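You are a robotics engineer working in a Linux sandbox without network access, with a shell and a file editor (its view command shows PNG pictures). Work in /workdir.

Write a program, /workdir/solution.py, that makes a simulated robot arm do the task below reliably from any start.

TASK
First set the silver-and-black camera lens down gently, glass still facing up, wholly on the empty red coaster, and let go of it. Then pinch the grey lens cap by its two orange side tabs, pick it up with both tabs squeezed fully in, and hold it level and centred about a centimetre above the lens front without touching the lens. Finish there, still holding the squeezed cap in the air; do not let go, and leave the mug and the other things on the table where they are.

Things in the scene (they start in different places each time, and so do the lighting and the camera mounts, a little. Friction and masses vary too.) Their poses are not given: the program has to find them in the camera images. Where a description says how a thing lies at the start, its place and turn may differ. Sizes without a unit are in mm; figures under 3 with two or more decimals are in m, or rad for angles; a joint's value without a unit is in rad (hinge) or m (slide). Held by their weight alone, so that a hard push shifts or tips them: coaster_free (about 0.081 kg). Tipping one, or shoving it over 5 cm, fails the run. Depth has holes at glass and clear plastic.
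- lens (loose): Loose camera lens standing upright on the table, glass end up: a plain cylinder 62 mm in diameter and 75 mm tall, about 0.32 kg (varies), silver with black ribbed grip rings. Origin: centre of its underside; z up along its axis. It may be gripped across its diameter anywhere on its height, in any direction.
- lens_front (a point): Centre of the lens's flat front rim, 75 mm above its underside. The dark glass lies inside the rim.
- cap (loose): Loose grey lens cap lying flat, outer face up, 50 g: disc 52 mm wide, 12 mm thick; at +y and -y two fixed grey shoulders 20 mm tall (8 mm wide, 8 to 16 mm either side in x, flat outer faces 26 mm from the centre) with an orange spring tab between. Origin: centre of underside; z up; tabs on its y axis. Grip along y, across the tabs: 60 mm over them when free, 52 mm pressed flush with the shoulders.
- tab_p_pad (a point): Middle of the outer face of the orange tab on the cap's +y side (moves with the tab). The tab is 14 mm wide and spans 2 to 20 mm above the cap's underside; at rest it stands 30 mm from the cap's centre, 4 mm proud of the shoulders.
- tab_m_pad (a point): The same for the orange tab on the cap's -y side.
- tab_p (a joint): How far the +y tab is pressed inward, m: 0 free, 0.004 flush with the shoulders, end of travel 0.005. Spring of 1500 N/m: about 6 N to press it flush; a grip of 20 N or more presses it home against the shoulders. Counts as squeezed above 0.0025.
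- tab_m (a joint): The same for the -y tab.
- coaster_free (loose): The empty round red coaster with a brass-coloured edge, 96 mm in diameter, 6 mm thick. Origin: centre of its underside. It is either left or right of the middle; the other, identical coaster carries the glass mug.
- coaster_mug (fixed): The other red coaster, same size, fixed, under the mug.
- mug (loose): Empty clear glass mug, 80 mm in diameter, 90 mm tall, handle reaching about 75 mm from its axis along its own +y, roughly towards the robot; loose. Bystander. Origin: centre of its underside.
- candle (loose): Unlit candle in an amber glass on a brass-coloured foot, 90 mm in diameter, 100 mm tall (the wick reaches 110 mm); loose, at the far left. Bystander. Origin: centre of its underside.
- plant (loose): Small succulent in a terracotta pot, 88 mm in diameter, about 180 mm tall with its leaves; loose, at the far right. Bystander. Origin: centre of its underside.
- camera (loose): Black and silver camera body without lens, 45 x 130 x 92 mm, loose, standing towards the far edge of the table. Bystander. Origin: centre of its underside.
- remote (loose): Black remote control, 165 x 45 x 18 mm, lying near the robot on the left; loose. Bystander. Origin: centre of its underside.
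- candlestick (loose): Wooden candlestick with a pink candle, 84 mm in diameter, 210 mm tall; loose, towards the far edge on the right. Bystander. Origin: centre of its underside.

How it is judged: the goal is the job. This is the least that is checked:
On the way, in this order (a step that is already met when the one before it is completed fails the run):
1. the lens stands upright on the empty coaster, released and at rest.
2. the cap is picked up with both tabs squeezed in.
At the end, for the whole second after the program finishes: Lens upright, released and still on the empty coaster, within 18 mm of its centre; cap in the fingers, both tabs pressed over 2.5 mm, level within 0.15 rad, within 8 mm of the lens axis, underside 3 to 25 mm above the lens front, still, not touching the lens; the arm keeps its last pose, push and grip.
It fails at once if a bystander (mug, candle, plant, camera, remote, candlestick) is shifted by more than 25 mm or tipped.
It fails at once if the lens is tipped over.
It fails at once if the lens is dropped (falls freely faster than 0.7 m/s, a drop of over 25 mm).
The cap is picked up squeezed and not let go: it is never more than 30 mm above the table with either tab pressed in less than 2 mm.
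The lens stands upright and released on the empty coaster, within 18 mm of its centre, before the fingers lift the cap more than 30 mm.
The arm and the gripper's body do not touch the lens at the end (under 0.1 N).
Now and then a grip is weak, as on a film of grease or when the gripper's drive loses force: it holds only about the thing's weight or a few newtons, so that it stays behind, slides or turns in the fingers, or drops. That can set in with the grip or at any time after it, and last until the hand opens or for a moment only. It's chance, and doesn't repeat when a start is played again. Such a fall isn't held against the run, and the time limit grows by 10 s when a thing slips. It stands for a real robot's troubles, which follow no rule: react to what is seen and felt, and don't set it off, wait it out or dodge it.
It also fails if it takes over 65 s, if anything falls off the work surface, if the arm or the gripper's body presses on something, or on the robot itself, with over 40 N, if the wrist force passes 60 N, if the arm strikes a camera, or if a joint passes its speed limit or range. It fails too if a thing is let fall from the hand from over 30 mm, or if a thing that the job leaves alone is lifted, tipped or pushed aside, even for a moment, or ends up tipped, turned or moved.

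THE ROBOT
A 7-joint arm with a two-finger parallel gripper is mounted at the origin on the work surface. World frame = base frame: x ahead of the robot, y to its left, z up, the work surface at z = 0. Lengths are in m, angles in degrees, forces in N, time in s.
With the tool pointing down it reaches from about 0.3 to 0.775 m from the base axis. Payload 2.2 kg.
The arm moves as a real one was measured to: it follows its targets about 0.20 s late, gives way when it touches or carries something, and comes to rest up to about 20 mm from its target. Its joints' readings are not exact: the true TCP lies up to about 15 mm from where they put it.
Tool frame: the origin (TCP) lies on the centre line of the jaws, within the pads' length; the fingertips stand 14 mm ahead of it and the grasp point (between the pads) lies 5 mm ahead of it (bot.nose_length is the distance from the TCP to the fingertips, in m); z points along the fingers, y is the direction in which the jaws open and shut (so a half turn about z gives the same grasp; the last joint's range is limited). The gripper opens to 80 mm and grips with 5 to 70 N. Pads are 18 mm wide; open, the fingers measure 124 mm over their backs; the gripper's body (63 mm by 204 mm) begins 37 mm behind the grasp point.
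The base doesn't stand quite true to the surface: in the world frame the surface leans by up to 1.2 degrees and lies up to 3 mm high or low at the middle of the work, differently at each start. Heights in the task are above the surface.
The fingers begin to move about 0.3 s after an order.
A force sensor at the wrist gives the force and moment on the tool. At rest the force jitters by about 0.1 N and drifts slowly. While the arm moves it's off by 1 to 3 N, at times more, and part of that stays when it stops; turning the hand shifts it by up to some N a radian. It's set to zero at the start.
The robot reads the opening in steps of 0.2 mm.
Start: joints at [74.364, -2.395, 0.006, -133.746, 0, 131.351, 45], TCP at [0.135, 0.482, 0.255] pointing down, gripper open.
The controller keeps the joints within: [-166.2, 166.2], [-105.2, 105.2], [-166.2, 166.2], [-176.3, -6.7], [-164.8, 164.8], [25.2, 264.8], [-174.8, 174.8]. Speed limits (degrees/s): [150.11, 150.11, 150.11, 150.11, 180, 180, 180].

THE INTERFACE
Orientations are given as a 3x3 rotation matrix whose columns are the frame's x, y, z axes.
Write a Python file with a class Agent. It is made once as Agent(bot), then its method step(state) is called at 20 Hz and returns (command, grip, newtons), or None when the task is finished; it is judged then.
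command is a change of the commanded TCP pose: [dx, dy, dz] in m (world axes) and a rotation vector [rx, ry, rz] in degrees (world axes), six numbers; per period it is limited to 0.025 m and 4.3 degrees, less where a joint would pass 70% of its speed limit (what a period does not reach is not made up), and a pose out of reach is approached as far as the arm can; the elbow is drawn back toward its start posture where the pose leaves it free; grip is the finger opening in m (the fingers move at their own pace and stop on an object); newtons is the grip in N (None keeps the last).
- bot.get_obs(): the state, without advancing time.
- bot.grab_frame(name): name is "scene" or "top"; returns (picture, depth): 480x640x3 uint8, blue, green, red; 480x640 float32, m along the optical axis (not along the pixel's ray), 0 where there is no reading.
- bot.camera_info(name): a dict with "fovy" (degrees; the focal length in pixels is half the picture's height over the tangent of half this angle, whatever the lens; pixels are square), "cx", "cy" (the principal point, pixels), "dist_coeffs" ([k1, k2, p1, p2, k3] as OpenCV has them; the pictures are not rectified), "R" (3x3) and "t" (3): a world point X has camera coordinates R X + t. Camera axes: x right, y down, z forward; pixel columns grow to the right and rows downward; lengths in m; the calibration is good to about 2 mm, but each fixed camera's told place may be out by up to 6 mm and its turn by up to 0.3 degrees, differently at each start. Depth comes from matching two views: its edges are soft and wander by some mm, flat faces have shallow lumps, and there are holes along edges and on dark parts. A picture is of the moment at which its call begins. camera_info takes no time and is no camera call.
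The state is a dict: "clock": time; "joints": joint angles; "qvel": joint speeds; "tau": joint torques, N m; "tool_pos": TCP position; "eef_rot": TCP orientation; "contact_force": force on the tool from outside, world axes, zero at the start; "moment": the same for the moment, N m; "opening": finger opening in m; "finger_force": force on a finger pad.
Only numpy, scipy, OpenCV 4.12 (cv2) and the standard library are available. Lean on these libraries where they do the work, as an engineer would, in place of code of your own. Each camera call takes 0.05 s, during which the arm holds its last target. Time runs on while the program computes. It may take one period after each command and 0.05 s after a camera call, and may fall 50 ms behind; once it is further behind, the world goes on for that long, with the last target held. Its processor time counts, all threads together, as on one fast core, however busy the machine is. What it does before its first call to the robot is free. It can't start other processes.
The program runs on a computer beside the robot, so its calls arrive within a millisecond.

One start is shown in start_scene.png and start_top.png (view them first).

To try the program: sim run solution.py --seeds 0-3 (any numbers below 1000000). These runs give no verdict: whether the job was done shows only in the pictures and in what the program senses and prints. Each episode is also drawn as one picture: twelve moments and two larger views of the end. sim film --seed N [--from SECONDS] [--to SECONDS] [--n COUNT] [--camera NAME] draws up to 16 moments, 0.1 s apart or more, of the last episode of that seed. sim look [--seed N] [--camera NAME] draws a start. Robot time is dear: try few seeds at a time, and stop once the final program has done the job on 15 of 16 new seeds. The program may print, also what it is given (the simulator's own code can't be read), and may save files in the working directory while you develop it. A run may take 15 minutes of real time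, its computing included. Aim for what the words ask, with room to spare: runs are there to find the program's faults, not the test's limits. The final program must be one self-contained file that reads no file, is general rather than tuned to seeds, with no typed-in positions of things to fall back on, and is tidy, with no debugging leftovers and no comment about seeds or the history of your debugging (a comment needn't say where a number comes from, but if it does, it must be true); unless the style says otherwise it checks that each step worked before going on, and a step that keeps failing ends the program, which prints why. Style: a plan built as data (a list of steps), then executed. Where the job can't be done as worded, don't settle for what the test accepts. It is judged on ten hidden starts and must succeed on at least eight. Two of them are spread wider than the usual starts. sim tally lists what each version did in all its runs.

View /workdir/start_scene.png

View /workdir/start_top.png

```bash
cd /workdir; ls -la; sim --help; sim run --help; sim look --help; sim film --help; python3 -c "import scipy,cv2,sys;print(sys.version,scipy.__version__)"; nproc
```

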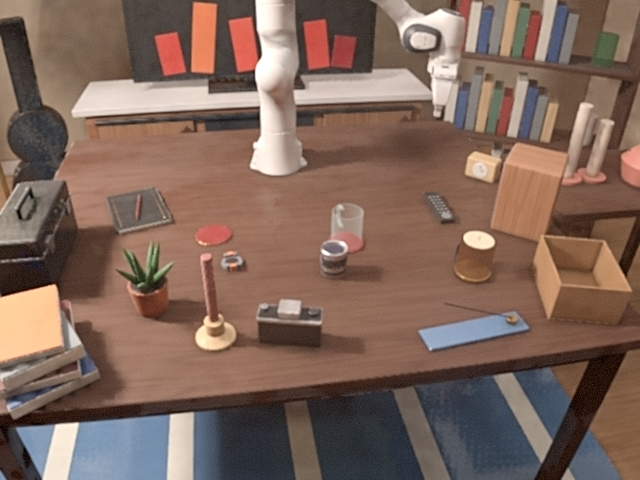

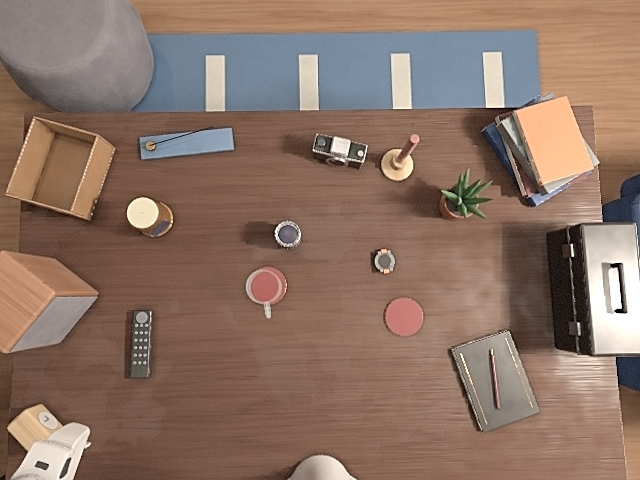

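```text
total 892
drwxr-xr-x  3 agent agent   4096 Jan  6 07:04 .
drwxr-xr-x 23 root  root    4096 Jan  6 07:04 ..
drwxr-xr-x  2 agent agent   4096 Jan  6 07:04 pics
-rw-r--r--  1 agent agent 454980 Jan  1  1970 start_scene.png
-rw-r--r--  1 agent agent 438773 Jan  1  1970 start_top.png
usage: sim [-h] {run,look,film,tally} ...

positional arguments:
  {run,look,film,tally}

options:
  -h, --help            show this help message and exit
usage: sim run [-h] [--seeds SEEDS] [--film] program

positional arguments:
  program

options:
  -h, --help     show this help message and exit
  --seeds SEEDS
  --film
usage: sim look [-h] [--seed SEED] [--camera CAMERA]

options:
  -h, --help       show this help message and exit
  --seed SEED
  --camera CAMERA
usage: sim film [-h] [--seed SEED] [--from START] [--to STOP] [--n N]
                [--camera CAMERA]

options:
  -h, --help       show this help message and exit
  --seed SEED
  --from START
  --to STOP
  --n N
  --camera CAMERA
3.13.15 (main, Aug  5 2026, 12:25:43) [GCC 15.3.0] 1.16.1
4
```

```bash
cd /workdir; mkdir -p data; cat > grab.py <<'E'
import numpy as np, pickle, time, os
class Agent:
    def __init__(s, bot):
        s.bot=bot
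    def step(s, st):
        b=s.bot
        d={'st':st,'nose':b.nose_length}
        for n in('top','scene'):
            d[n]=[b.grab_frame(n) for i in range(4)]
            d[n+'_info']=b.camera_info(n)
        k=len(os.listdir('/workdir/data'))
        pickle.dump(d,open(f'/workdir/data/g{k}.pkl','wb'))
        print(k,st,d['top_info'],d['scene_info'],[x for x in dir(b) if x[0]!='_'])
        return None
E
time sim run grab.py --seeds 0-1; ls data pics
```

```text
seed 0: ran (1.7 s)
  peaks (forces smoothed over 0.04 s; joint_speed as a share of its limit): {'wrist_N': 0.03, 'joint_speed': 0.0}
  printed:
    1 {'clock': 0.0, 'joints': array([ 7.43636006e+01, -2.18741358e+00,  6.85376791e-03, -1.34032923e+02,
           -1.50434620e-05,  1.31321995e+02,  4.50012214e+01]), 'qvel': array([-0.19451308, -0.09065938, -0.15860294,  0.0259275 ,  0.11600554,
            0.28872745,  0.02319847]), 'tau': array([ -0.12400577, -27.99547672,  -0.1123635 ,  21.539099  ,
             0.45532937,   2.5847496 ,   0.11477547]), 'tool_pos': array([0.13406034, 0.47919438, 0.25080546]), 'eef_rot': array([[ 2.69426811e-01,  9.63017734e-01, -2.45705329e-03],
           [ 9.62977523e-01, -2.69438015e-01, -8.80036303e-03],
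           [-9.13692922e-03,  4.96666084e-06, -9.99958257e-01]]), 'contact_force': array([0., 0., 0.]), 'moment': array([-0.00246701, -0.00159576, -0.00371078]), 'finger_force': 0.0, 'opening': 0.080494} {'fovy': 54.06622880736112, 'cx': 316.4138440842133, 'cy': 246.01133820948226, 'dist_coeffs': array([0.02851482, 0.        , 0.        , 0.        , 0.        ]), 'R': array([[-0.00732749, -0.99993092, -0.00919087],
           [-0.99038311,  0.00852677, -0.13808909],
           [ 0.13815792,  0.00809064, -0.99037717]]), 't': array([-0.0037355 ,  0.5978814 ,  1.13455399])} {'fovy': 48.25457820114754, 'cx': 310.9833052003447, 'cy': 239.20583485235153, 'dist_coeffs': array([-0.11802286,  0.        ,  0.        ,  0.        ,  0.        ]), 'R': array([[ 0.14651399,  0.98906789,  0.01668406],
           [ 0.564398  , -0.069731  , -0.82255242],
           [-0.81239679,  0.12993189, -0.56844451]]), 't': array([-0.09388983, -0.26770149,  1.80759232])} ['Unreachable', 'camera_info', 'get_obs', 'grab_frame', 'nose_length']
seed 1: ran (1.7 s)
  peaks (forces smoothed over 0.04 s; joint_speed as a share of its limit): {'wrist_N': 0.05, 'joint_speed': 0.0}
  printed:
    0 {'clock': 0.0, 'joints': array([ 7.43643161e+01, -2.18385975e+00,  5.86281385e-03, -1.34031594e+02,
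            2.01886489e-04,  1.31323905e+02,  4.49998136e+01]), 'qvel': array([-0.17044364, -0.04849887,  0.20423435,  0.16146994,  0.12755838,
            0.15293738,  0.08356995]), 'tau': array([ -0.46854637, -27.60735955,  -0.44889256,  21.7598439 ,
             0.49931619,   2.62796015,   0.11382598]), 'tool_pos': array([0.13406522, 0.47920452, 0.25078738]), 'eef_rot': array([[ 2.69410155e-01,  9.63022381e-01, -2.46195388e-03],
           [ 9.62982131e-01, -2.69421404e-01, -8.80468990e-03],
           [-9.14241651e-03,  1.25528132e-06, -9.99958207e-01]]), 'contact_force': array([0., 0., 0.]), 'moment': array([ 0.00366183, -0.00837811,  0.00247875]), 'finger_force': 0.0, 'opening': 0.080494} {'fovy': 54.06622880736112, 'cx': 316.4138440842133, 'cy': 246.01133820948226, 'dist_coeffs': array([0.02851482, 0.        , 0.        , 0.        , 0.        ]), 'R': array([[-2.00283492e-02, -9.99796913e-01, -2.23567060e-03],
           [-9.91183423e-01,  2.01486340e-02, -1.30955929e-01],
           [ 1.30974379e-01, -4.06871446e-04, -9.91385670e-01]]), 't': array([0.01884113, 0.59443913, 1.15924211])} {'fovy': 48.25457820114754, 'cx': 310.9833052003447, 'cy': 239.20583485235153, 'dist_coeffs': array([-0.11802286,  0.        ,  0.        ,  0.        ,  0.        ]), 'R': array([[ 0.17142334,  0.98518736,  0.00446059],
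           [ 0.53128245, -0.08862878, -0.84254608],
           [-0.82967042,  0.1468019 , -0.5386058 ]]), 't': array([-0.11625657, -0.25700582,  1.79825728])} ['Unreachable', 'camera_info', 'get_obs', 'grab_frame', 'nose_length']
2 run
data:
g0.pkl
g1.pkl

pics:

real	0m5.583s
user	0m0.025s
sys	0m0.010s
```

```bash
cd /workdir; sim run grab.py --seeds 2-9 | grep -v '^  ' ; ls data; cat > v.py <<'E'
import pickle,cv2,numpy as np,glob
rows=[]
for f in sorted(glob.glob('data/g*.pkl')):
    d=pickle.load(open(f,'rb'))
    rows.append(d['top'][0][0][140:400,160:480])
while len(rows)%4: rows.append(rows[0]*0)
cv2.imwrite('a.png',cv2.resize(np.vstack([np.hstack(rows[i:i+4]) for i in range(0,len(rows),4)]),None,fx=1.4,fy=1.4,interpolation=cv2.INTER_CUBIC))
d=pickle.load(open('data/g1.pkl','rb'))
out=[]
for n,(y,x) in(('top',(200,230)),('scene',(180,180))):
    im,dp=d[n][0]
    a=im[y:y+150,x:x+210];b=dp[y:y+150,x:x+210]
    lo,hi=np.percentile(b[b>0],[0.1,99.9])
    c=cv2.applyColorMap((np.clip((b-lo)/(hi-lo),0,1)*255).astype('u1'),cv2.COLORMAP_TURBO);c[b==0]=0
    out.append(np.hstack([a,c]))
cv2.imwrite('b.png',cv2.resize(np.vstack(out),None,fx=4,fy=4,interpolation=cv2.INTER_NEAREST))
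E
python3 v.py
```

View /workdir/a.png

View /workdir/b.png

```text
seed 2: ran (1.7 s)
seed 3: ran (1.7 s)
seed 4: ran (1.7 s)
seed 5: ran (1.7 s)
seed 6: ran (1.7 s)
seed 7: ran (1.7 s)
seed 8: ran (1.7 s)
seed 9: ran (1.7 s)
8 run
g0.pkl
g1.pkl
g2.pkl
g3.pkl
g4.pkl
g5.pkl
g6.pkl
g7.pkl
g8.pkl
g9.pkl
```

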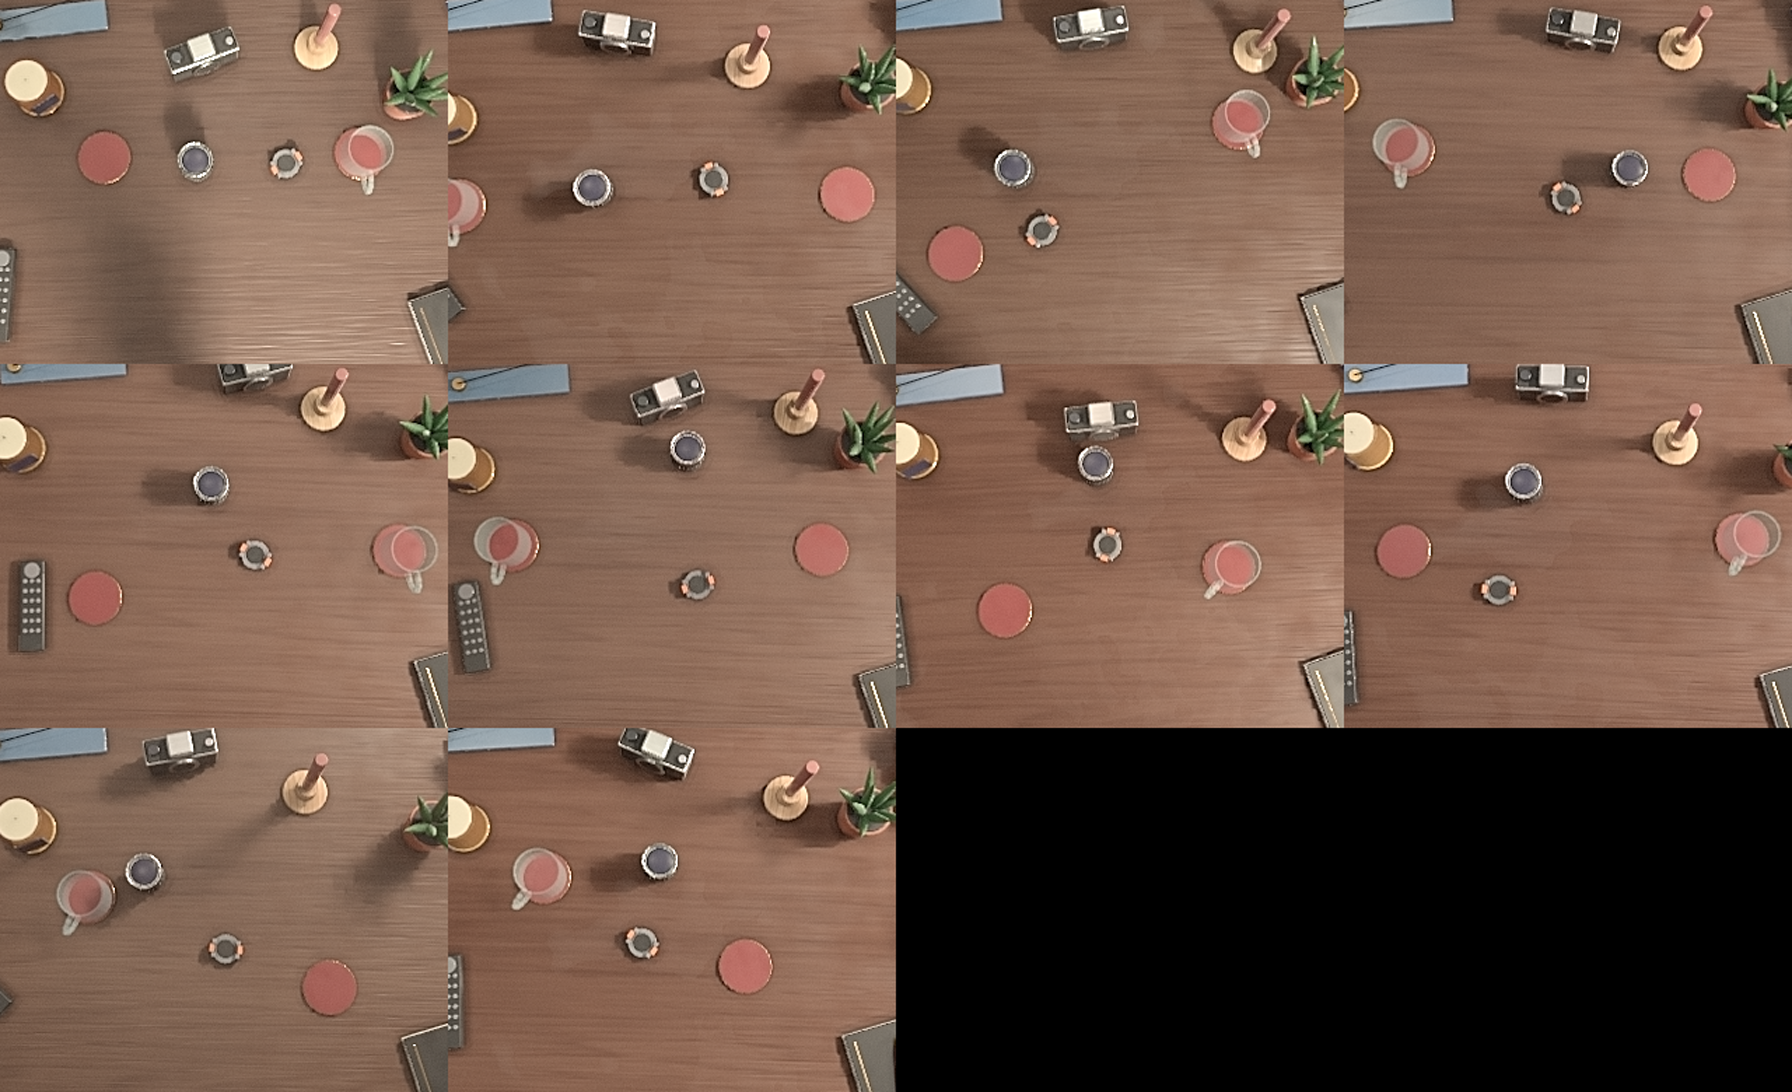

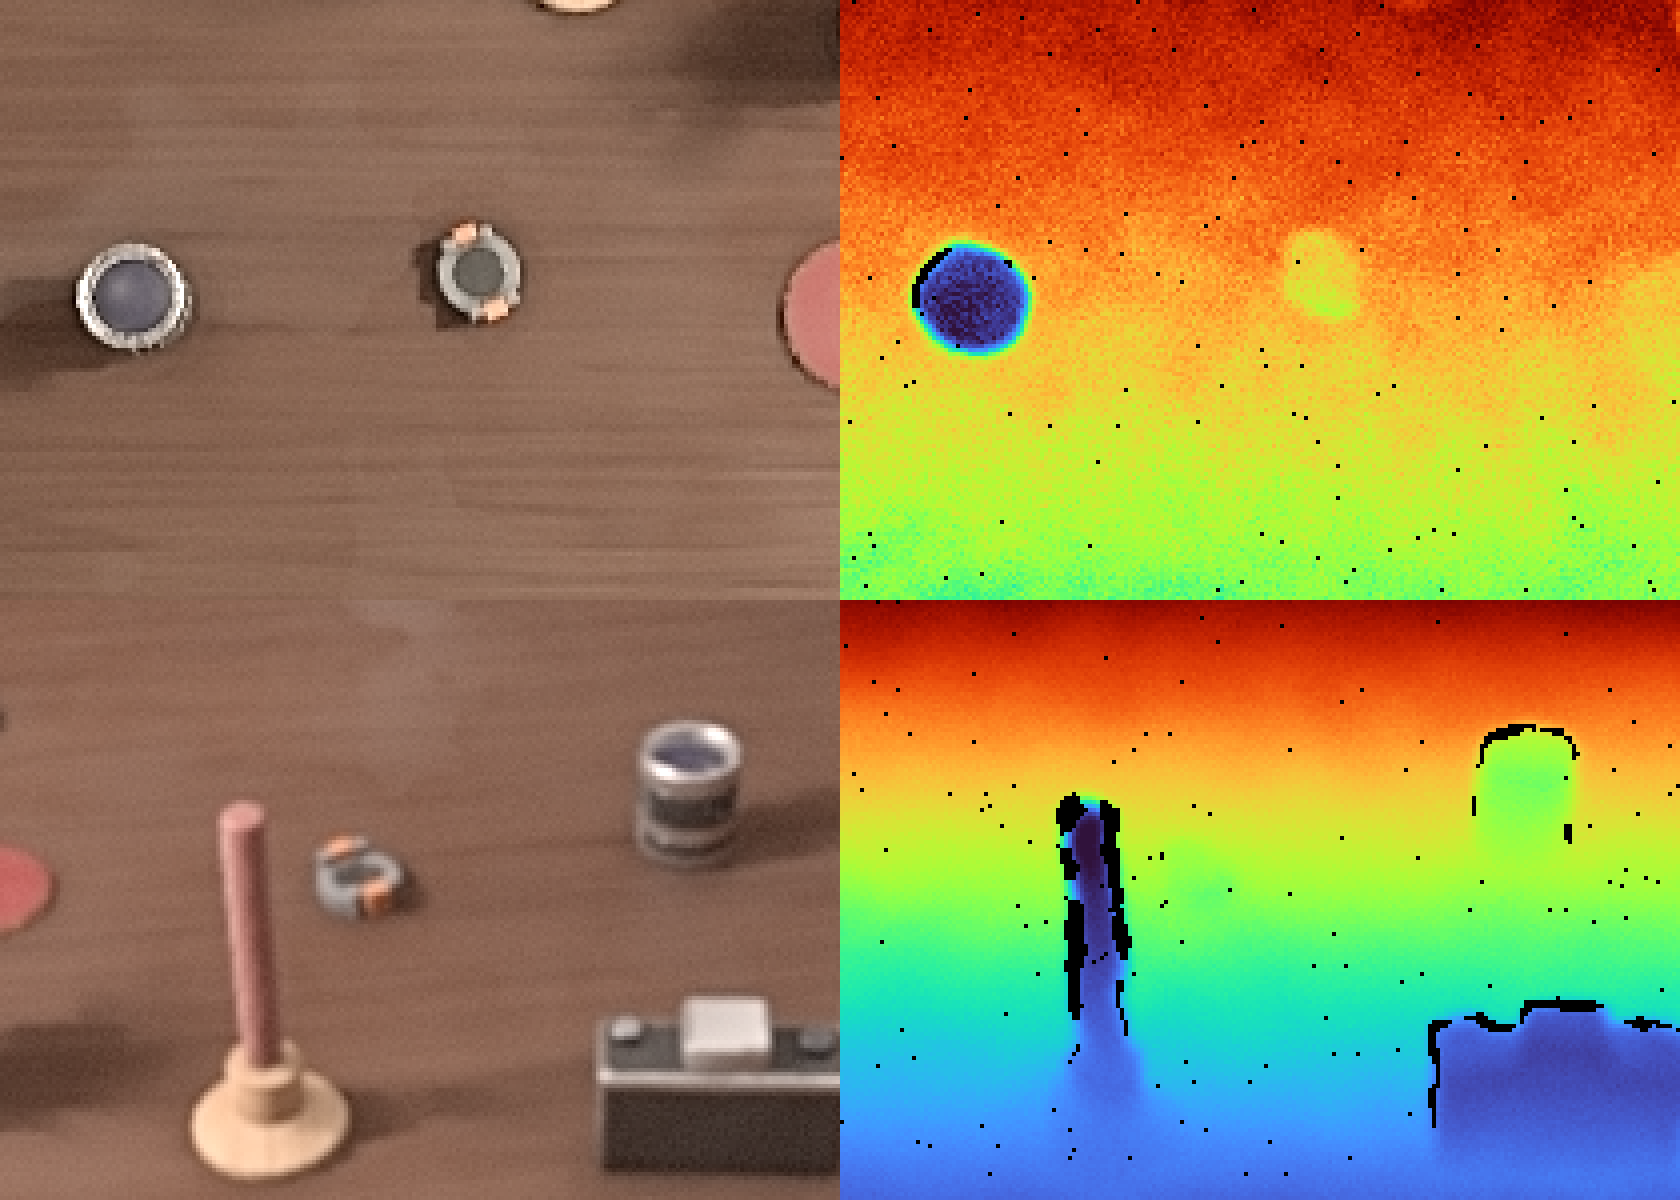

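```bash
cd /workdir; cat > ex.py <<'E'
import numpy as np, pickle, time, os
from scipy.spatial.transform import Rotation as Ro
def down(yaw):
    c,s=np.cos(np.radians(yaw)),np.sin(np.radians(yaw))
    return np.array([[c,s,0],[s,-c,0],[0,0,-1.]])
class Agent:
    def __init__(s, bot):
        s.bot=bot; s.g=s.run(); s.log=[]; s.shots=[]
    def step(s, st):
        s.st=st
        r=next(s.g,None)
        if r is not None: s.log.append((st,s.p.copy(),s.R.copy()))
        return r
    def go(s,p,R,T,hold):
        p0,R0=s.p.copy(),s.R.copy(); rv=Ro.from_matrix(R@R0.T).as_rotvec()
        n=int(T*20)
        for i in range(1,n+1+int(hold*20)):
            u=min(i/n,1);u=u*u*(3-2*u)
            pn=p0+(p-p0)*u;Rn=Ro.from_rotvec(rv*u).as_matrix()@R0
            c=np.r_[pn-s.p,Ro.from_matrix(Rn@s.R.T).as_rotvec(degrees=True)]
            s.p,s.R=pn,Rn
            yield c,0.08,20
    def shot(s):
        s.shots.append(dict(st=s.bot.get_obs(),top=s.bot.grab_frame('top'),scene=s.bot.grab_frame('scene')))
    def run(s):
        s.p=np.array([.135,.482,.255]);s.R=down(74.364)
        s.shot()
        for p,y,T in[((.4,.2,.25),0,2),((.5,0,.13),0,1.5),((.5,0,.13),45,1),((.5,0,.13),90,1),((.5,0,.13),-60,2),((.42,-.2,.13),0,1.5),((.42,-.2,.13),90,1.5),((.42,.2,.13),90,2),((.62,0,.14),0,2)]:
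            yield from s.go(np.array(p),down(y),T,1.0)
            s.shot()
            print(p,y,np.round((s.st['tool_pos']-p)*1000,1),np.round(Ro.from_matrix(s.st['eef_rot']@s.R.T).as_rotvec(degrees=True),2),s.st['contact_force'].round(1),s.st['joints'].round(1))
        pickle.dump(dict(log=s.log,shots=s.shots,info={n:s.bot.camera_info(n) for n in('top','scene')}),open(f'/workdir/data/e{len(os.listdir("/workdir/data"))}.pkl','wb'))
E
sim run ex.py --seeds 1; ls data pics; cat > v2.py <<'E'
import pickle,cv2,numpy as np,glob
d=pickle.load(open(sorted(glob.glob('data/e*.pkl'))[-1],'rb'))
for n in('top','scene'):
  I=d['info'][n];f=240/np.tan(np.radians(I['fovy']/2));K=np.array([[f,0,I['cx']],[0,f,I['cy']],[0,0,1]])
  T=[]
  for s in d['shots'][1:]:
    st=s['st'];P=st['tool_pos']+(st['eef_rot']@np.array([[0,0,-.04],[0,.04,.014],[0,-.04,.014],[0,.102,-.06],[0,-.102,-.06]]).T).T
    uv=cv2.projectPoints(P,cv2.Rodrigues(I['R'])[0],I['t'],K,I['dist_coeffs'])[0][:,0]
    x,y=(uv[0]-70).astype(int);im=cv2.resize(s[n][0][y:y+140,x:x+140],None,fx=4,fy=4,interpolation=cv2.INTER_CUBIC)
    for q in uv[1:]: cv2.circle(im,tuple(((q-[x,y]+.5)*4).astype(int)),3,(0,255,0),-1)
    T.append(im)
  cv2.imwrite(n+'.png',np.vstack([np.hstack(T[i:i+3]) for i in(0,3,6)]))
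E
python3 v2.py
```

View /workdir/top.png

View /workdir/scene.png

```text
seed 1: ran (25.86 s, 0.06 s of it while the program computed)
  peaks (forces smoothed over 0.04 s; joint_speed as a share of its limit): {'wrist_N': 0.91, 'joint_speed': 0.47}
  printed:
    (0.4, 0.2, 0.25) 0 [-8.  -5.6 -4.9] [-0.61  1.04  0.6 ] [-2.8  0.2  0.1] [  38.   -11.4  -11.7 -145.    -3.2  132.6   73.2]
    (0.5, 0, 0.13) 0 [-8.4  0.2 -4.2] [-0.05  1.3  -0.56] [-2.7  0.  -0.1] [  12.2   12.1  -11.7 -138.3    4.7  148.7   42.3]
    (0.5, 0, 0.13) 45 [-7.7  1.3 -5.3] [ 0.23  1.33 -1.18] [-1.2 -0.5  0.3] [   2.7   12.1   -2.5 -138.1    1.5  148.9    0.2]
    (0.5, 0, 0.13) 90 [-7.6  0.8 -5.2] [ 0.26  1.31 -1.15] [0.5 0.3 0. ] [  -2.8   12.1    2.8 -138.1   -0.6  148.9  -43.4]
    (0.5, 0, 0.13) -60 [-7.1 -1.  -4.1] [ 0.1   1.14 17.79] [-3.4  1.2  0.2] [   9.1   12.1   -8.8 -138.1    3.4  148.9   84.7]
    (0.42, -0.2, 0.13) 0 [ 0.7  1.1 -9. ] [ 1.03  1.26 16.13] [-2.  -0.5 -0.1] [ -19.1    9.4   -5.9 -143.1    2.3  150.8    1.8]
    (0.42, -0.2, 0.13) 90 [ 1.   1.2 -8.8] [ 1.19  1.12 15.15] [ 0.9  1.  -0.1] [-2.810e+01  9.300e+00  2.700e+00 -1.431e+02 -1.000e-01  1.509e+02
     -8.550e+01]
    (0.42, 0.2, 0.13) 90 [-5.2 -4.2 -4.3] [ 0.19 -0.07 16.52] [ 0.8  1.  -0. ] [  11.5    7.6   13.2 -145.6   -3.5  153.1  -33.8]
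    (0.62, 0, 0.14) 0 [-6.6 -0.6 -5.6] [ 0.   -0.07 16.8 ] [-2.  -0.3 -0.1] [   6.4   26.5   -6.6 -113.4    4.6  139.7   25.1]
seed 1 drawn, picture: /workdir/pics/film_11_1.png
1 run
data:
e10.pkl
g0.pkl
g1.pkl
g2.pkl
g3.pkl
g4.pkl
g5.pkl
g6.pkl
g7.pkl
g8.pkl
g9.pkl

pics:
film_11_1.png
```

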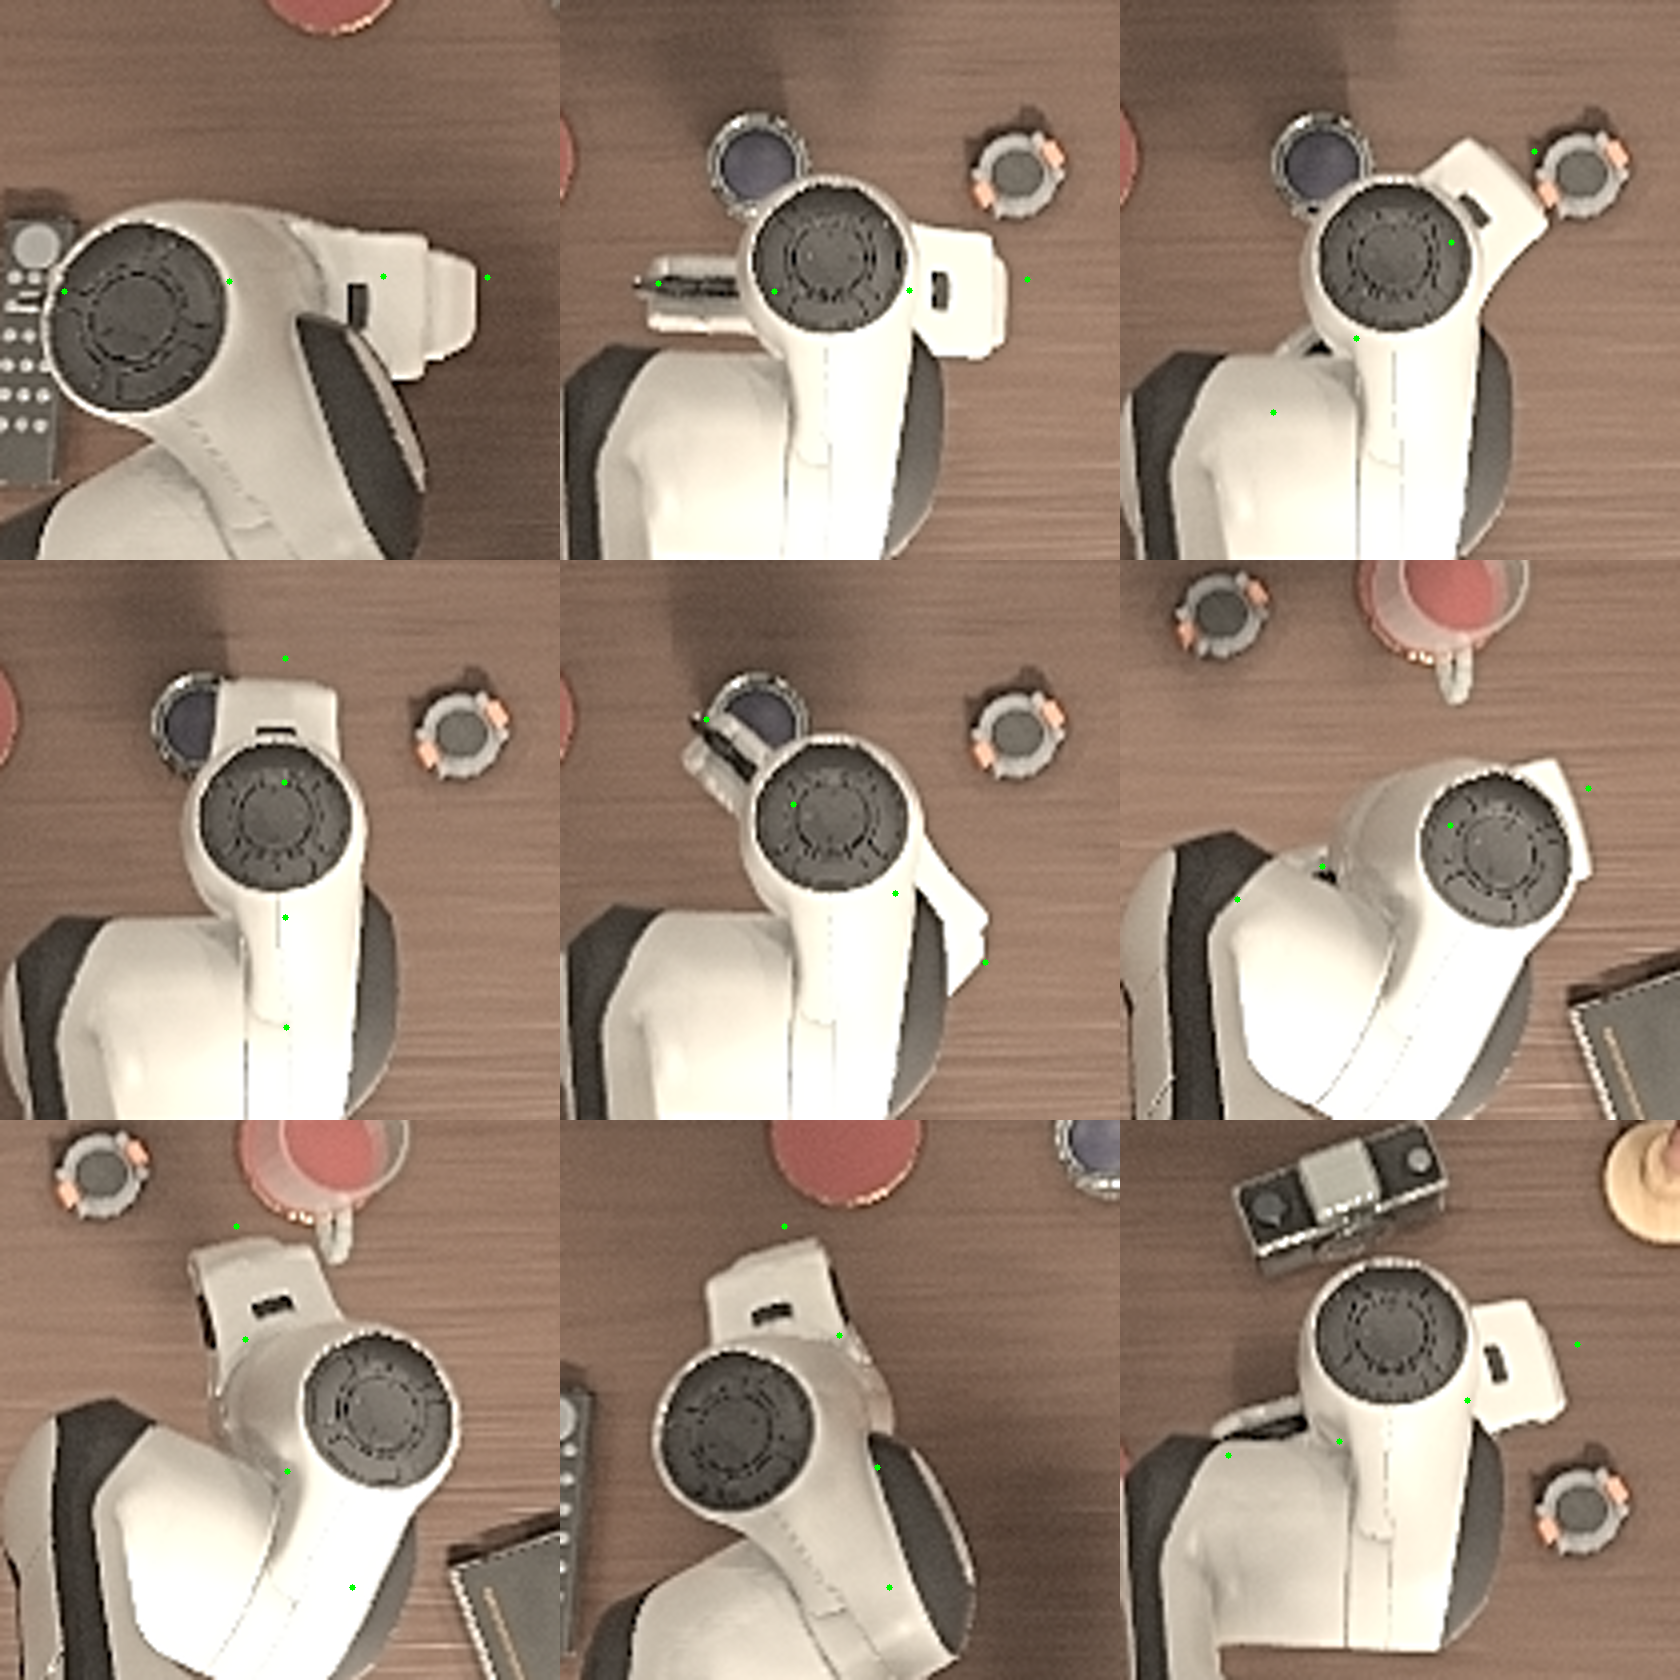

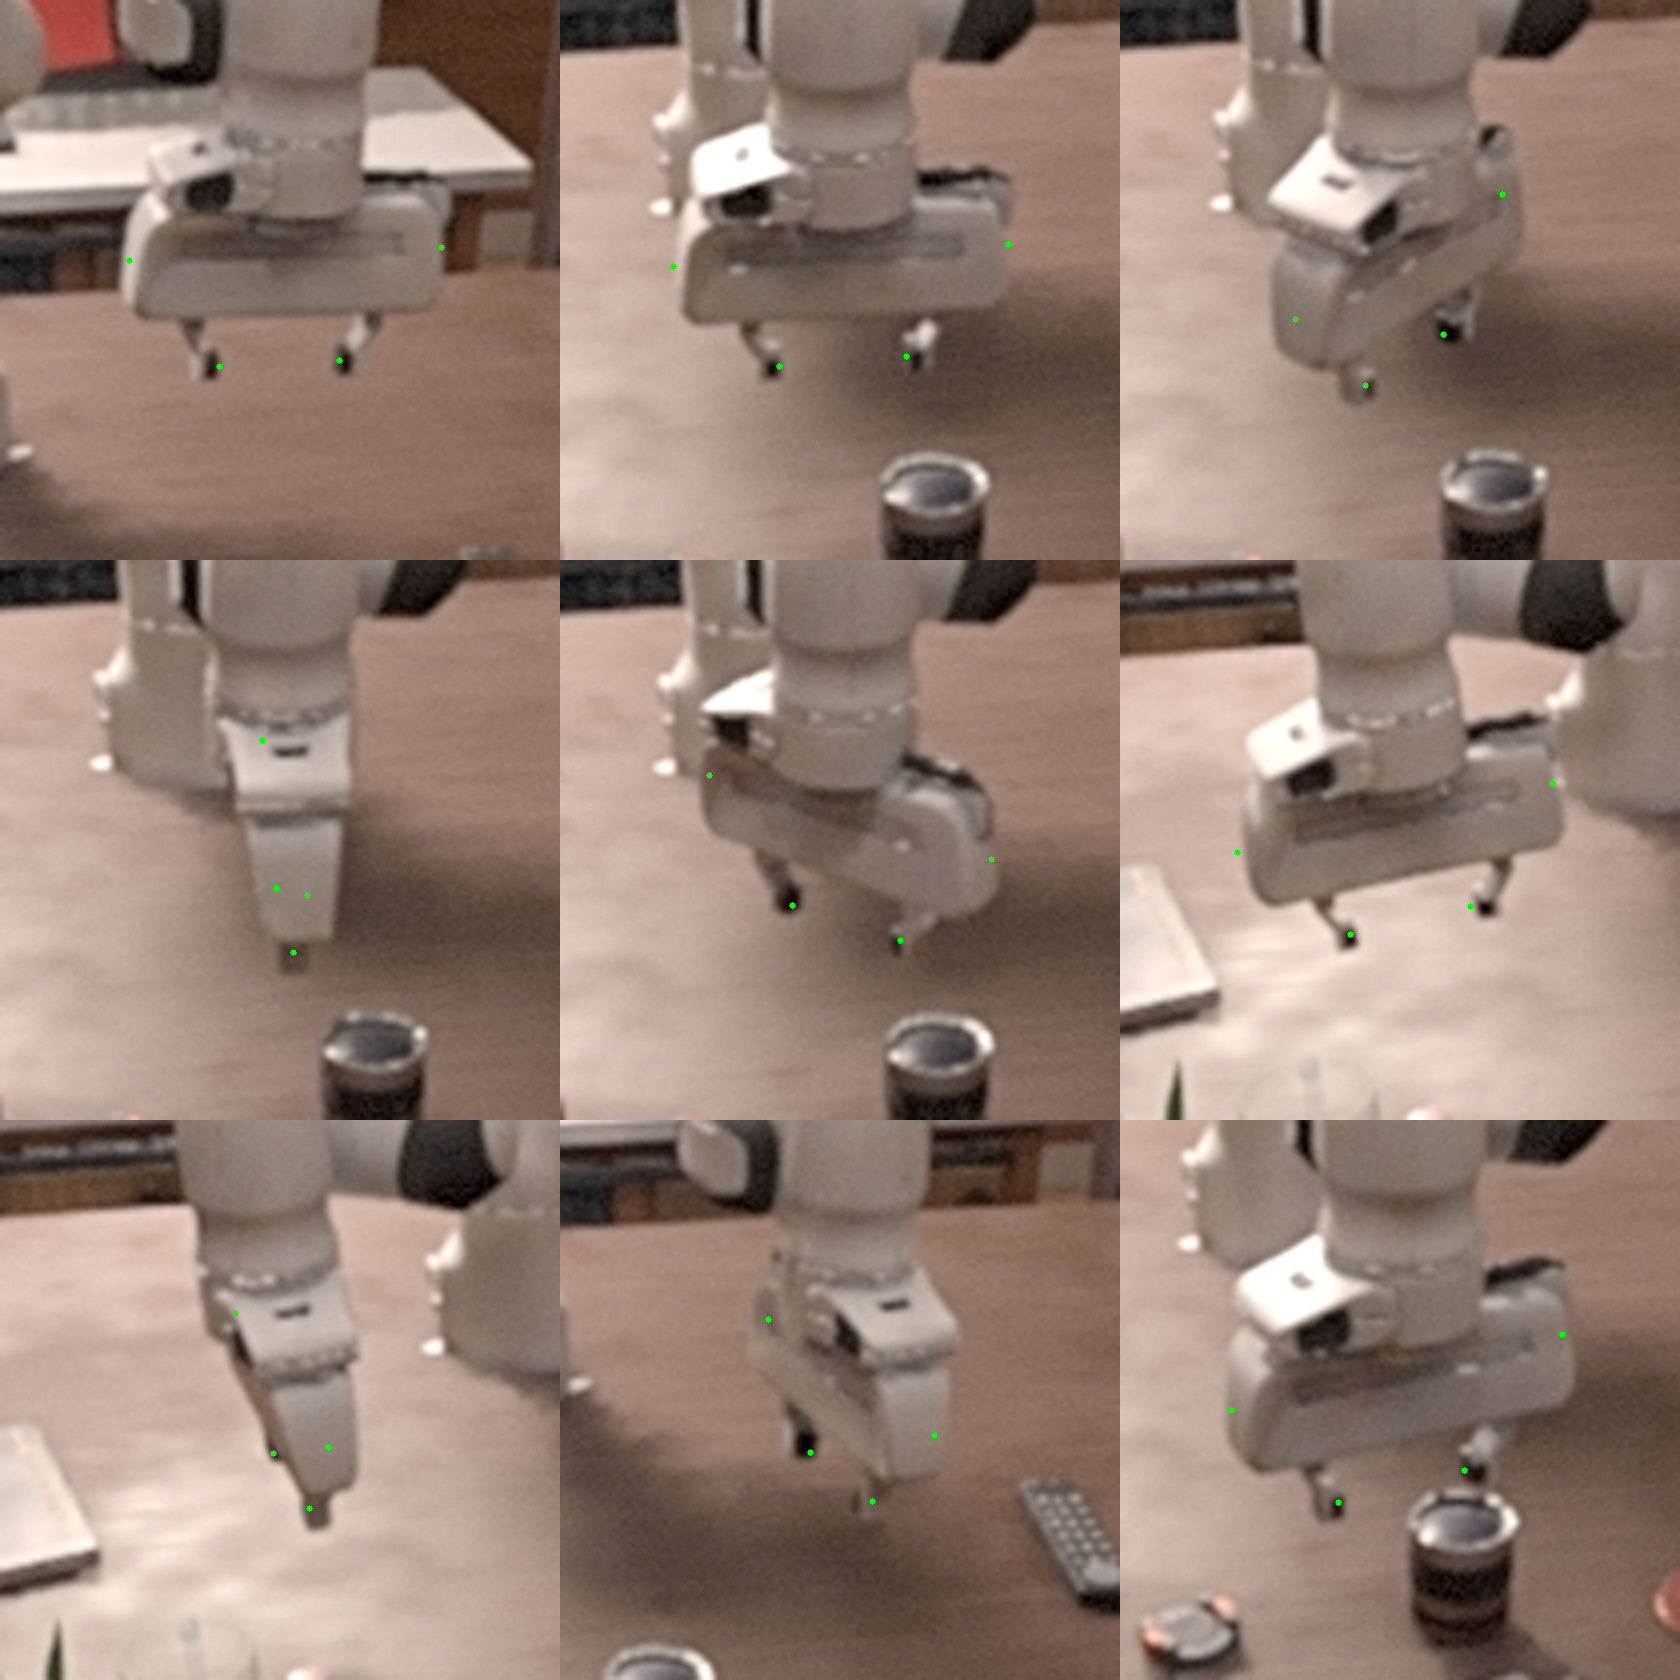

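```bash
cd /workdir; cat > an.py <<'E'
import pickle,cv2,numpy as np,glob
from scipy.spatial.transform import Rotation as Ro
np.set_printoptions(precision=2,suppress=True,linewidth=170)
DH=[(0,.333,0),(0,0,-90),(0,.316,90),(.0825,0,90),(-.0825,.384,-90),(0,0,90),(.088,0,90)]
def fk(q):
    T=np.eye(4)
    for (a,d,al),t in zip(DH,np.radians(q)):
        al=np.radians(al);ca,sa,c,s=np.cos(al),np.sin(al),np.cos(t),np.sin(t)
        T=T@np.array([[c,-s,0,a],[s*ca,c*ca,-sa,-sa*d],[s*sa,c*sa,ca,ca*d],[0,0,0,1]])
    return T
d=pickle.load(open('data/e10.pkl','rb'))
for s in d['shots'][:3]:
    st=s['st'];T=fk(st['joints']);print(T[:3,:3].T@(st['tool_pos']-T[:3,3])*1000,Ro.from_matrix(T[:3,:3].T@st['eef_rot']).as_rotvec(degrees=True))
def cloud(I,dp):
    f=240/np.tan(np.radians(I['fovy']/2));K=np.array([[f,0,I['cx']],[0,f,I['cy']],[0,0,1]])
    uv=np.stack(np.meshgrid(np.arange(640.),np.arange(480.)),-1).reshape(-1,1,2)
    r=cv2.undistortPoints(uv,K,I['dist_coeffs']).reshape(480,640,2)
    return (np.dstack([r,np.ones((480,640))])*dp[...,None]-I['t'])@I['R']
for s in d['shots'][1:]:
    st=s['st'];P=(cloud(d['info']['top'],s['top'][1])-st['tool_pos'])@st['eef_rot']
    g=s['top'][0].mean(2);m=(np.hypot(P[...,0],P[...,1])<.06)&(P[...,2]<-.25)&(P[...,2]>-.4)&(g<130)
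    Q=P[m];print(m.sum(),Q.mean(0)*1000,Q.std(0)*1000,np.linalg.lstsq(np.c_[Q[:,:2],np.ones(len(Q))],Q[:,2],rcond=None)[0])
L=d['log']
for st,p,R in L[0:130:2]: print(round(st['clock'],2),p*1000,(st['tool_pos']-p)*1000,st['contact_force'],st['moment'])
for f in sorted(glob.glob('data/g*.pkl')):
    g=pickle.load(open(f,'rb'));o=[]
    for n in('top','scene'):
        P=cloud(g[n+'_info'],g[n][0][1]);m=(abs(P[...,0]-.5)<.25)&(abs(P[...,1])<.4)&(abs(P[...,2])<.03);Q=P[m];A=np.c_[Q[:,0]-.5,Q[:,1],np.ones(len(Q))];k=np.ones(len(Q),bool)
        for i in range(5):
            c=np.linalg.lstsq(A[k],Q[k,2],rcond=None)[0];r=Q[:,2]-A@c;k=abs(r)<2.5*r[k].std()
        o+=[*c*1000,r[k].std()*1000]
    a,b=g['top'][0][1],g['top'][1][1];k=(a>0)&(b>0)
    print(np.array(o),np.median(abs(a-b)[k])*1000)
E
python3 an.py
```

```text
[ -0.   -0.  205.6] [  0.  -0. -45.]
[ -0.   -0.  205.6] [  0.  -0. -45.]
[ -0.   -0.  205.6] [  0.  -0. -45.]
1627 [  -4.47   -5.03 -273.76] [16.8  16.83  4.82] [ 0.19 -0.1  -0.27]
1036 [  -7.69   -7.12 -272.43] [15.87 16.85  4.77] [ 0.23  0.05 -0.27]
1058 [  -0.6    -9.92 -272.21] [16.5  16.52  4.96] [ 0.15  0.18 -0.27]
1069 [   7.11   -7.38 -272.27] [16.87 16.17  4.89] [-0.01  0.24 -0.27]
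1065 [ -10.5    -0.31 -272.25] [16.18 16.74  5.07] [ 0.22 -0.1  -0.27]
901 [  -1.25  -10.24 -271.31] [15.99 16.51  5.22] [ 0.17  0.2  -0.27]
916 [  10.52   -1.98 -271.69] [16.25 15.98  4.65] [-0.16  0.17 -0.27]
1131 [   5.27   -4.86 -273.56] [16.28 16.78  5.38] [ 0.06  0.22 -0.27]
951 [  -6.22   -8.92 -271.47] [15.59 16.74  5.01] [ 0.25  0.08 -0.27]
0.0 [135.49 481.48 254.99] [-1.42 -2.28 -4.2 ] [0. 0. 0.] [ 0.   -0.01  0.  ]
0.2 [139.25 477.48 254.92] [-5.18  1.73 -4.13] [-0.05 -0.05 -0.12] [ 0.01 -0.   -0.  ]
0.3 [146.39 469.88 254.79] [-12.2    9.18  -4.1 ] [-0.39  0.17  0.16] [0.03 0.04 0.01]
0.4 [156.51 459.11 254.59] [-20.26  18.44  -4.86] [-0.46  0.19  0.97] [0.05 0.06 0.01]
0.5 [169.21 445.6  254.35] [-26.98  27.76  -6.82] [-0.81  1.87  0.75] [0.08 0.06 0.02]
0.6 [184.1  429.75 254.07] [-31.75  35.78  -8.8 ] [-0.71  1.13 -0.08] [ 0.08  0.03 -0.  ]
0.7 [200.78 412.   253.76] [-35.1   42.08  -9.81] [ 0.03  0.46 -1.68] [0.07 0.02 0.01]
0.8 [218.85 392.77 253.42] [-37.66  46.74  -9.78] [-0.97 -0.55  0.28] [ 0.08 -0.01  0.  ]
0.9 [237.91 372.49 253.06] [-39.72  49.89  -9.16] [-0.85  0.64 -0.19] [ 0.08 -0.01  0.01]
1.0 [257.57 351.57 252.69] [-41.05  51.5   -8.38] [-0.65 -0.67  1.57] [ 0.06 -0.02 -0.  ]
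1.1 [277.43 330.43 252.31] [-41.71  51.83  -7.69] [-3.05  0.04 -0.09] [ 0.05 -0.03  0.01]
1.2 [297.09 309.51 251.94] [-41.76  51.06  -7.18] [-1.03 -0.23 -1.01] [ 0.04 -0.05  0.01]
1.3 [316.15 289.23 251.58] [-41.26  49.27  -6.83] [-2.02 -0.37  2.34] [ 0.03 -0.06 -0.  ]
1.4 [334.22 270.   251.24] [-40.14  46.54  -6.54] [-0.1   0.58 -0.74] [ 0.02 -0.05  0.  ]
1.5 [350.9  252.25 250.93] [-38.32  42.99  -6.28] [-1.73 -0.56 -0.32] [ 0.   -0.06 -0.  ]
1.6 [365.79 236.4  250.65] [-35.75  38.64  -6.07] [-2.89  2.36 -1.79] [-0.01 -0.07 -0.  ]
1.7 [378.49 222.89 250.41] [-32.89  33.17  -5.94] [-3.11 -1.22 -0.75] [-0.02 -0.08 -0.  ]
1.8 [388.61 212.12 250.21] [-29.99  26.48  -5.76] [-3.01  0.88  1.83] [-0.02 -0.09 -0.01]
1.9 [395.75 204.52 250.08] [-26.61  18.77  -5.52] [-1.78  0.25  1.44] [-0.03 -0.09 -0.02]
2.0 [399.51 200.52 250.01] [-21.91  10.4   -4.9 ] [-2.24 -0.25 -0.74] [-0.05 -0.07 -0.02]
2.1 [400. 200. 250.] [-15.71   2.12  -4.31] [-2.27 -0.16  0.02] [-0.04 -0.08 -0.03]
2.2 [400. 200. 250.] [-11.15  -3.17  -4.15] [-1.61  0.31 -0.8 ] [-0.03 -0.08 -0.01]
2.3 [400. 200. 250.] [-8.9  -5.44 -4.46] [-1.76  0.13  0.06] [-0.02 -0.08 -0.02]
2.4 [400. 200. 250.] [-8.26 -5.71 -4.85] [-2.55 -0.11  0.33] [-0.   -0.06 -0.01]
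2.5 [400. 200. 250.] [-8.33 -5.2  -5.06] [-2.47  0.34  0.02] [ 0.02 -0.04 -0.  ]
2.6 [400. 200. 250.] [-8.45 -4.8  -5.13] [-2.77  0.25 -0.09] [ 0.03 -0.04 -0.01]
2.7 [400. 200. 250.] [-8.43 -4.81 -5.09] [-2.68  0.12  0.14] [ 0.01 -0.04 -0.02]
2.8 [400. 200. 250.] [-8.31 -5.02 -5.02] [-2.72  0.12  0.18] [ 0.03 -0.04 -0.02]
2.9 [400. 200. 250.] [-8.17 -5.26 -4.93] [-2.75  0.22 -0.1 ] [ 0.02 -0.05 -0.01]
3.0 [400. 200. 250.] [-8.07 -5.43 -4.89] [-3.    0.13  0.1 ] [ 0.01 -0.05 -0.  ]
3.1 [400.33 199.35 249.61] [-8.33 -4.92 -4.49] [-2.8   0.2   0.13] [ 0.02 -0.04 -0.02]
3.3 [402.8  194.4  246.64] [-10.69  -0.2   -1.51] [-2.85  0.07  0.03] [ 0.03 -0.03 -0.01]
3.4 [407.41 185.19 241.11] [-14.87   8.49   3.8 ] [-2.71  0.28  0.38] [ 0.07 -0.01 -0.  ]
3.5 [413.79 172.41 233.45] [-19.31  18.72  10.31] [-3.4   0.78  0.05] [ 0.07  0.   -0.01]
3.6 [421.6  156.8  224.08] [-23.01  28.57  16.67] [-3.05  0.58 -0.87] [ 0.07 -0.01 -0.02]
3.7 [430.47 139.05 213.43] [-25.56  36.64  21.93] [-3.15  0.33 -0.61] [ 0.1  -0.02 -0.02]
3.8 [440.06 119.88 201.93] [-27.16  41.68  25.42] [-1.54  0.3   0.57] [ 0.08 -0.02 -0.02]
3.9 [450. 100. 190.] [-28.2   43.83  27.36] [-4.01  0.65 -0.79] [ 0.05 -0.03 -0.01]
4.0 [459.94  80.12 178.07] [-29.16  44.21  28.04] [-3.13  0.65 -0.79] [ 0.04 -0.05 -0.01]
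4.1 [469.53  60.95 166.57] [-30.73  43.22  27.3 ] [-3.18  0.36 -0.01] [ 0.01 -0.05 -0.  ]
4.2 [478.4   43.2  155.92] [-32.35  40.92  25.53] [-3.02 -0.56 -0.  ] [ 0.01 -0.02 -0.02]
4.3 [486.21  27.59 146.55] [-32.35  37.47  23.5 ] [-1.22  0.09 -0.42] [-0.01 -0.03 -0.01]
4.4 [492.59  14.81 138.89] [-30.48  32.58  20.78] [-3.02  0.55  1.82] [-0.02 -0.03 -0.02]
4.5 [497.2    5.6  133.36] [-27.08  25.9   16.78] [-2.54  0.88  0.93] [-0.03 -0.06 -0.01]
4.6 [499.67   0.65 130.39] [-22.44  16.75  11.26] [-1.19 -0.75  0.87] [-0.02 -0.06 -0.01]
4.7 [500.   0. 130.] [-17.03   5.91   4.66] [-1.4  -1.74 -1.14] [-0.06 -0.07 -0.01]
4.8 [500.   0. 130.] [-13.02  -1.22  -0.34] [-2.38 -0.61  0.16] [-0.06 -0.07 -0.01]
4.9 [500.   0. 130.] [-10.74  -3.44  -3.04] [-2.56 -0.27 -0.07] [-0.03 -0.07 -0.01]
5.0 [500.   0. 130.] [-9.59 -2.53 -3.84] [-2.88 -0.33  0.25] [ 0.01 -0.05 -0.01]
5.1 [500.   0. 130.] [-9.   -1.02 -3.73] [-2.62  0.53 -0.19] [ 0.03 -0.05 -0.01]
5.2 [500.   0. 130.] [-8.71 -0.18 -3.69] [-2.7   0.29  0.11] [ 0.03 -0.05 -0.01]
5.3 [500.   0. 130.] [-8.6   0.03 -3.76] [-2.62  0.02  0.11] [ 0.02 -0.04 -0.01]
5.4 [500.   0. 130.] [-8.57 -0.03 -3.88] [-2.72 -0.07 -0.02] [ 0.   -0.05 -0.01]
5.5 [500.   0. 130.] [-8.55 -0.03 -3.99] [-2.65 -0.1   0.08] [ 0.01 -0.04 -0.01]
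5.6 [500.   0. 130.] [-8.52  0.05 -4.09] [-2.71  0.23  0.  ] [ 0.   -0.05 -0.01]
5.7 [500.   0. 130.] [-8.45  0.22 -4.16] [-2.73  0.02 -0.11] [ 0.01 -0.05 -0.  ]
5.9 [500.   0. 130.] [-8.39  0.37 -4.3 ] [-2.74  0.03  0.1 ] [-0.02 -0.05 -0.01]
6.0 [500.   0. 130.] [-8.34  0.74 -4.35] [-3.32 -0.62  0.28] [-0.01 -0.04 -0.03]
6.1 [500.   0. 130.] [-8.28  1.5  -4.46] [-2.77  0.32  0.26] [-0.   -0.03 -0.03]
6.2 [500.   0. 130.] [-8.24  1.97 -4.61] [-2.82  0.69  0.32] [-0.01 -0.03 -0.02]
6.3 [500.   0. 130.] [-8.18  2.02 -4.78] [-1.86 -0.32 -0.56] [-0.01 -0.03 -0.02]
6.4 [500.   0. 130.] [-8.11  1.78 -4.94] [-1.9   0.94  0.51] [-0.01 -0.04 -0.01]
6.5 [500.   0. 130.] [-8.02  1.51 -5.06] [-1.59 -1.01 -0.65] [-0.01 -0.05 -0.01]
6.6 [500.   0. 130.] [-7.94  1.27 -5.15] [-1.89 -0.23 -0.68] [-0.02 -0.04  0.  ]
6.7 [500.   0. 130.] [-7.87  1.11 -5.21] [-2.73 -2.27  0.57] [-0.02 -0.03  0.01]
[-18.35   3.88  -1.21   2.79 -11.18  -0.15  -3.77   2.76] 3.0708313
[-1.58 12.74  2.89  2.68 -3.62 14.62  8.94  2.82] 2.9494762
[-0.97 18.47 -1.16  2.74 -2.34 15.95  1.31  2.53] 2.9987097
[ 6.14 13.71  3.97  2.78  3.82 19.45  0.23  2.94] 3.0670166
[19.67  2.53 -2.86  2.81 23.72  5.72 -9.99  2.8 ] 3.0448437
[-14.74  -3.91   2.85   2.79 -11.17  -4.3    9.72   2.57] 3.1039715
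[-12.14  -7.37   5.1    2.79 -15.63  -2.14  -0.32   2.83] 3.0903816
[12.56 15.24 -7.36  2.79  6.54 16.47  5.92  2.82] 3.0164719
[-13.39  -0.75  10.69   2.72 -10.95   2.75   1.93   2.87] 2.9904842
[-6.84 -1.02 -2.78  2.78 -2.28 -8.31 -6.83  2.91] 3.051877
```

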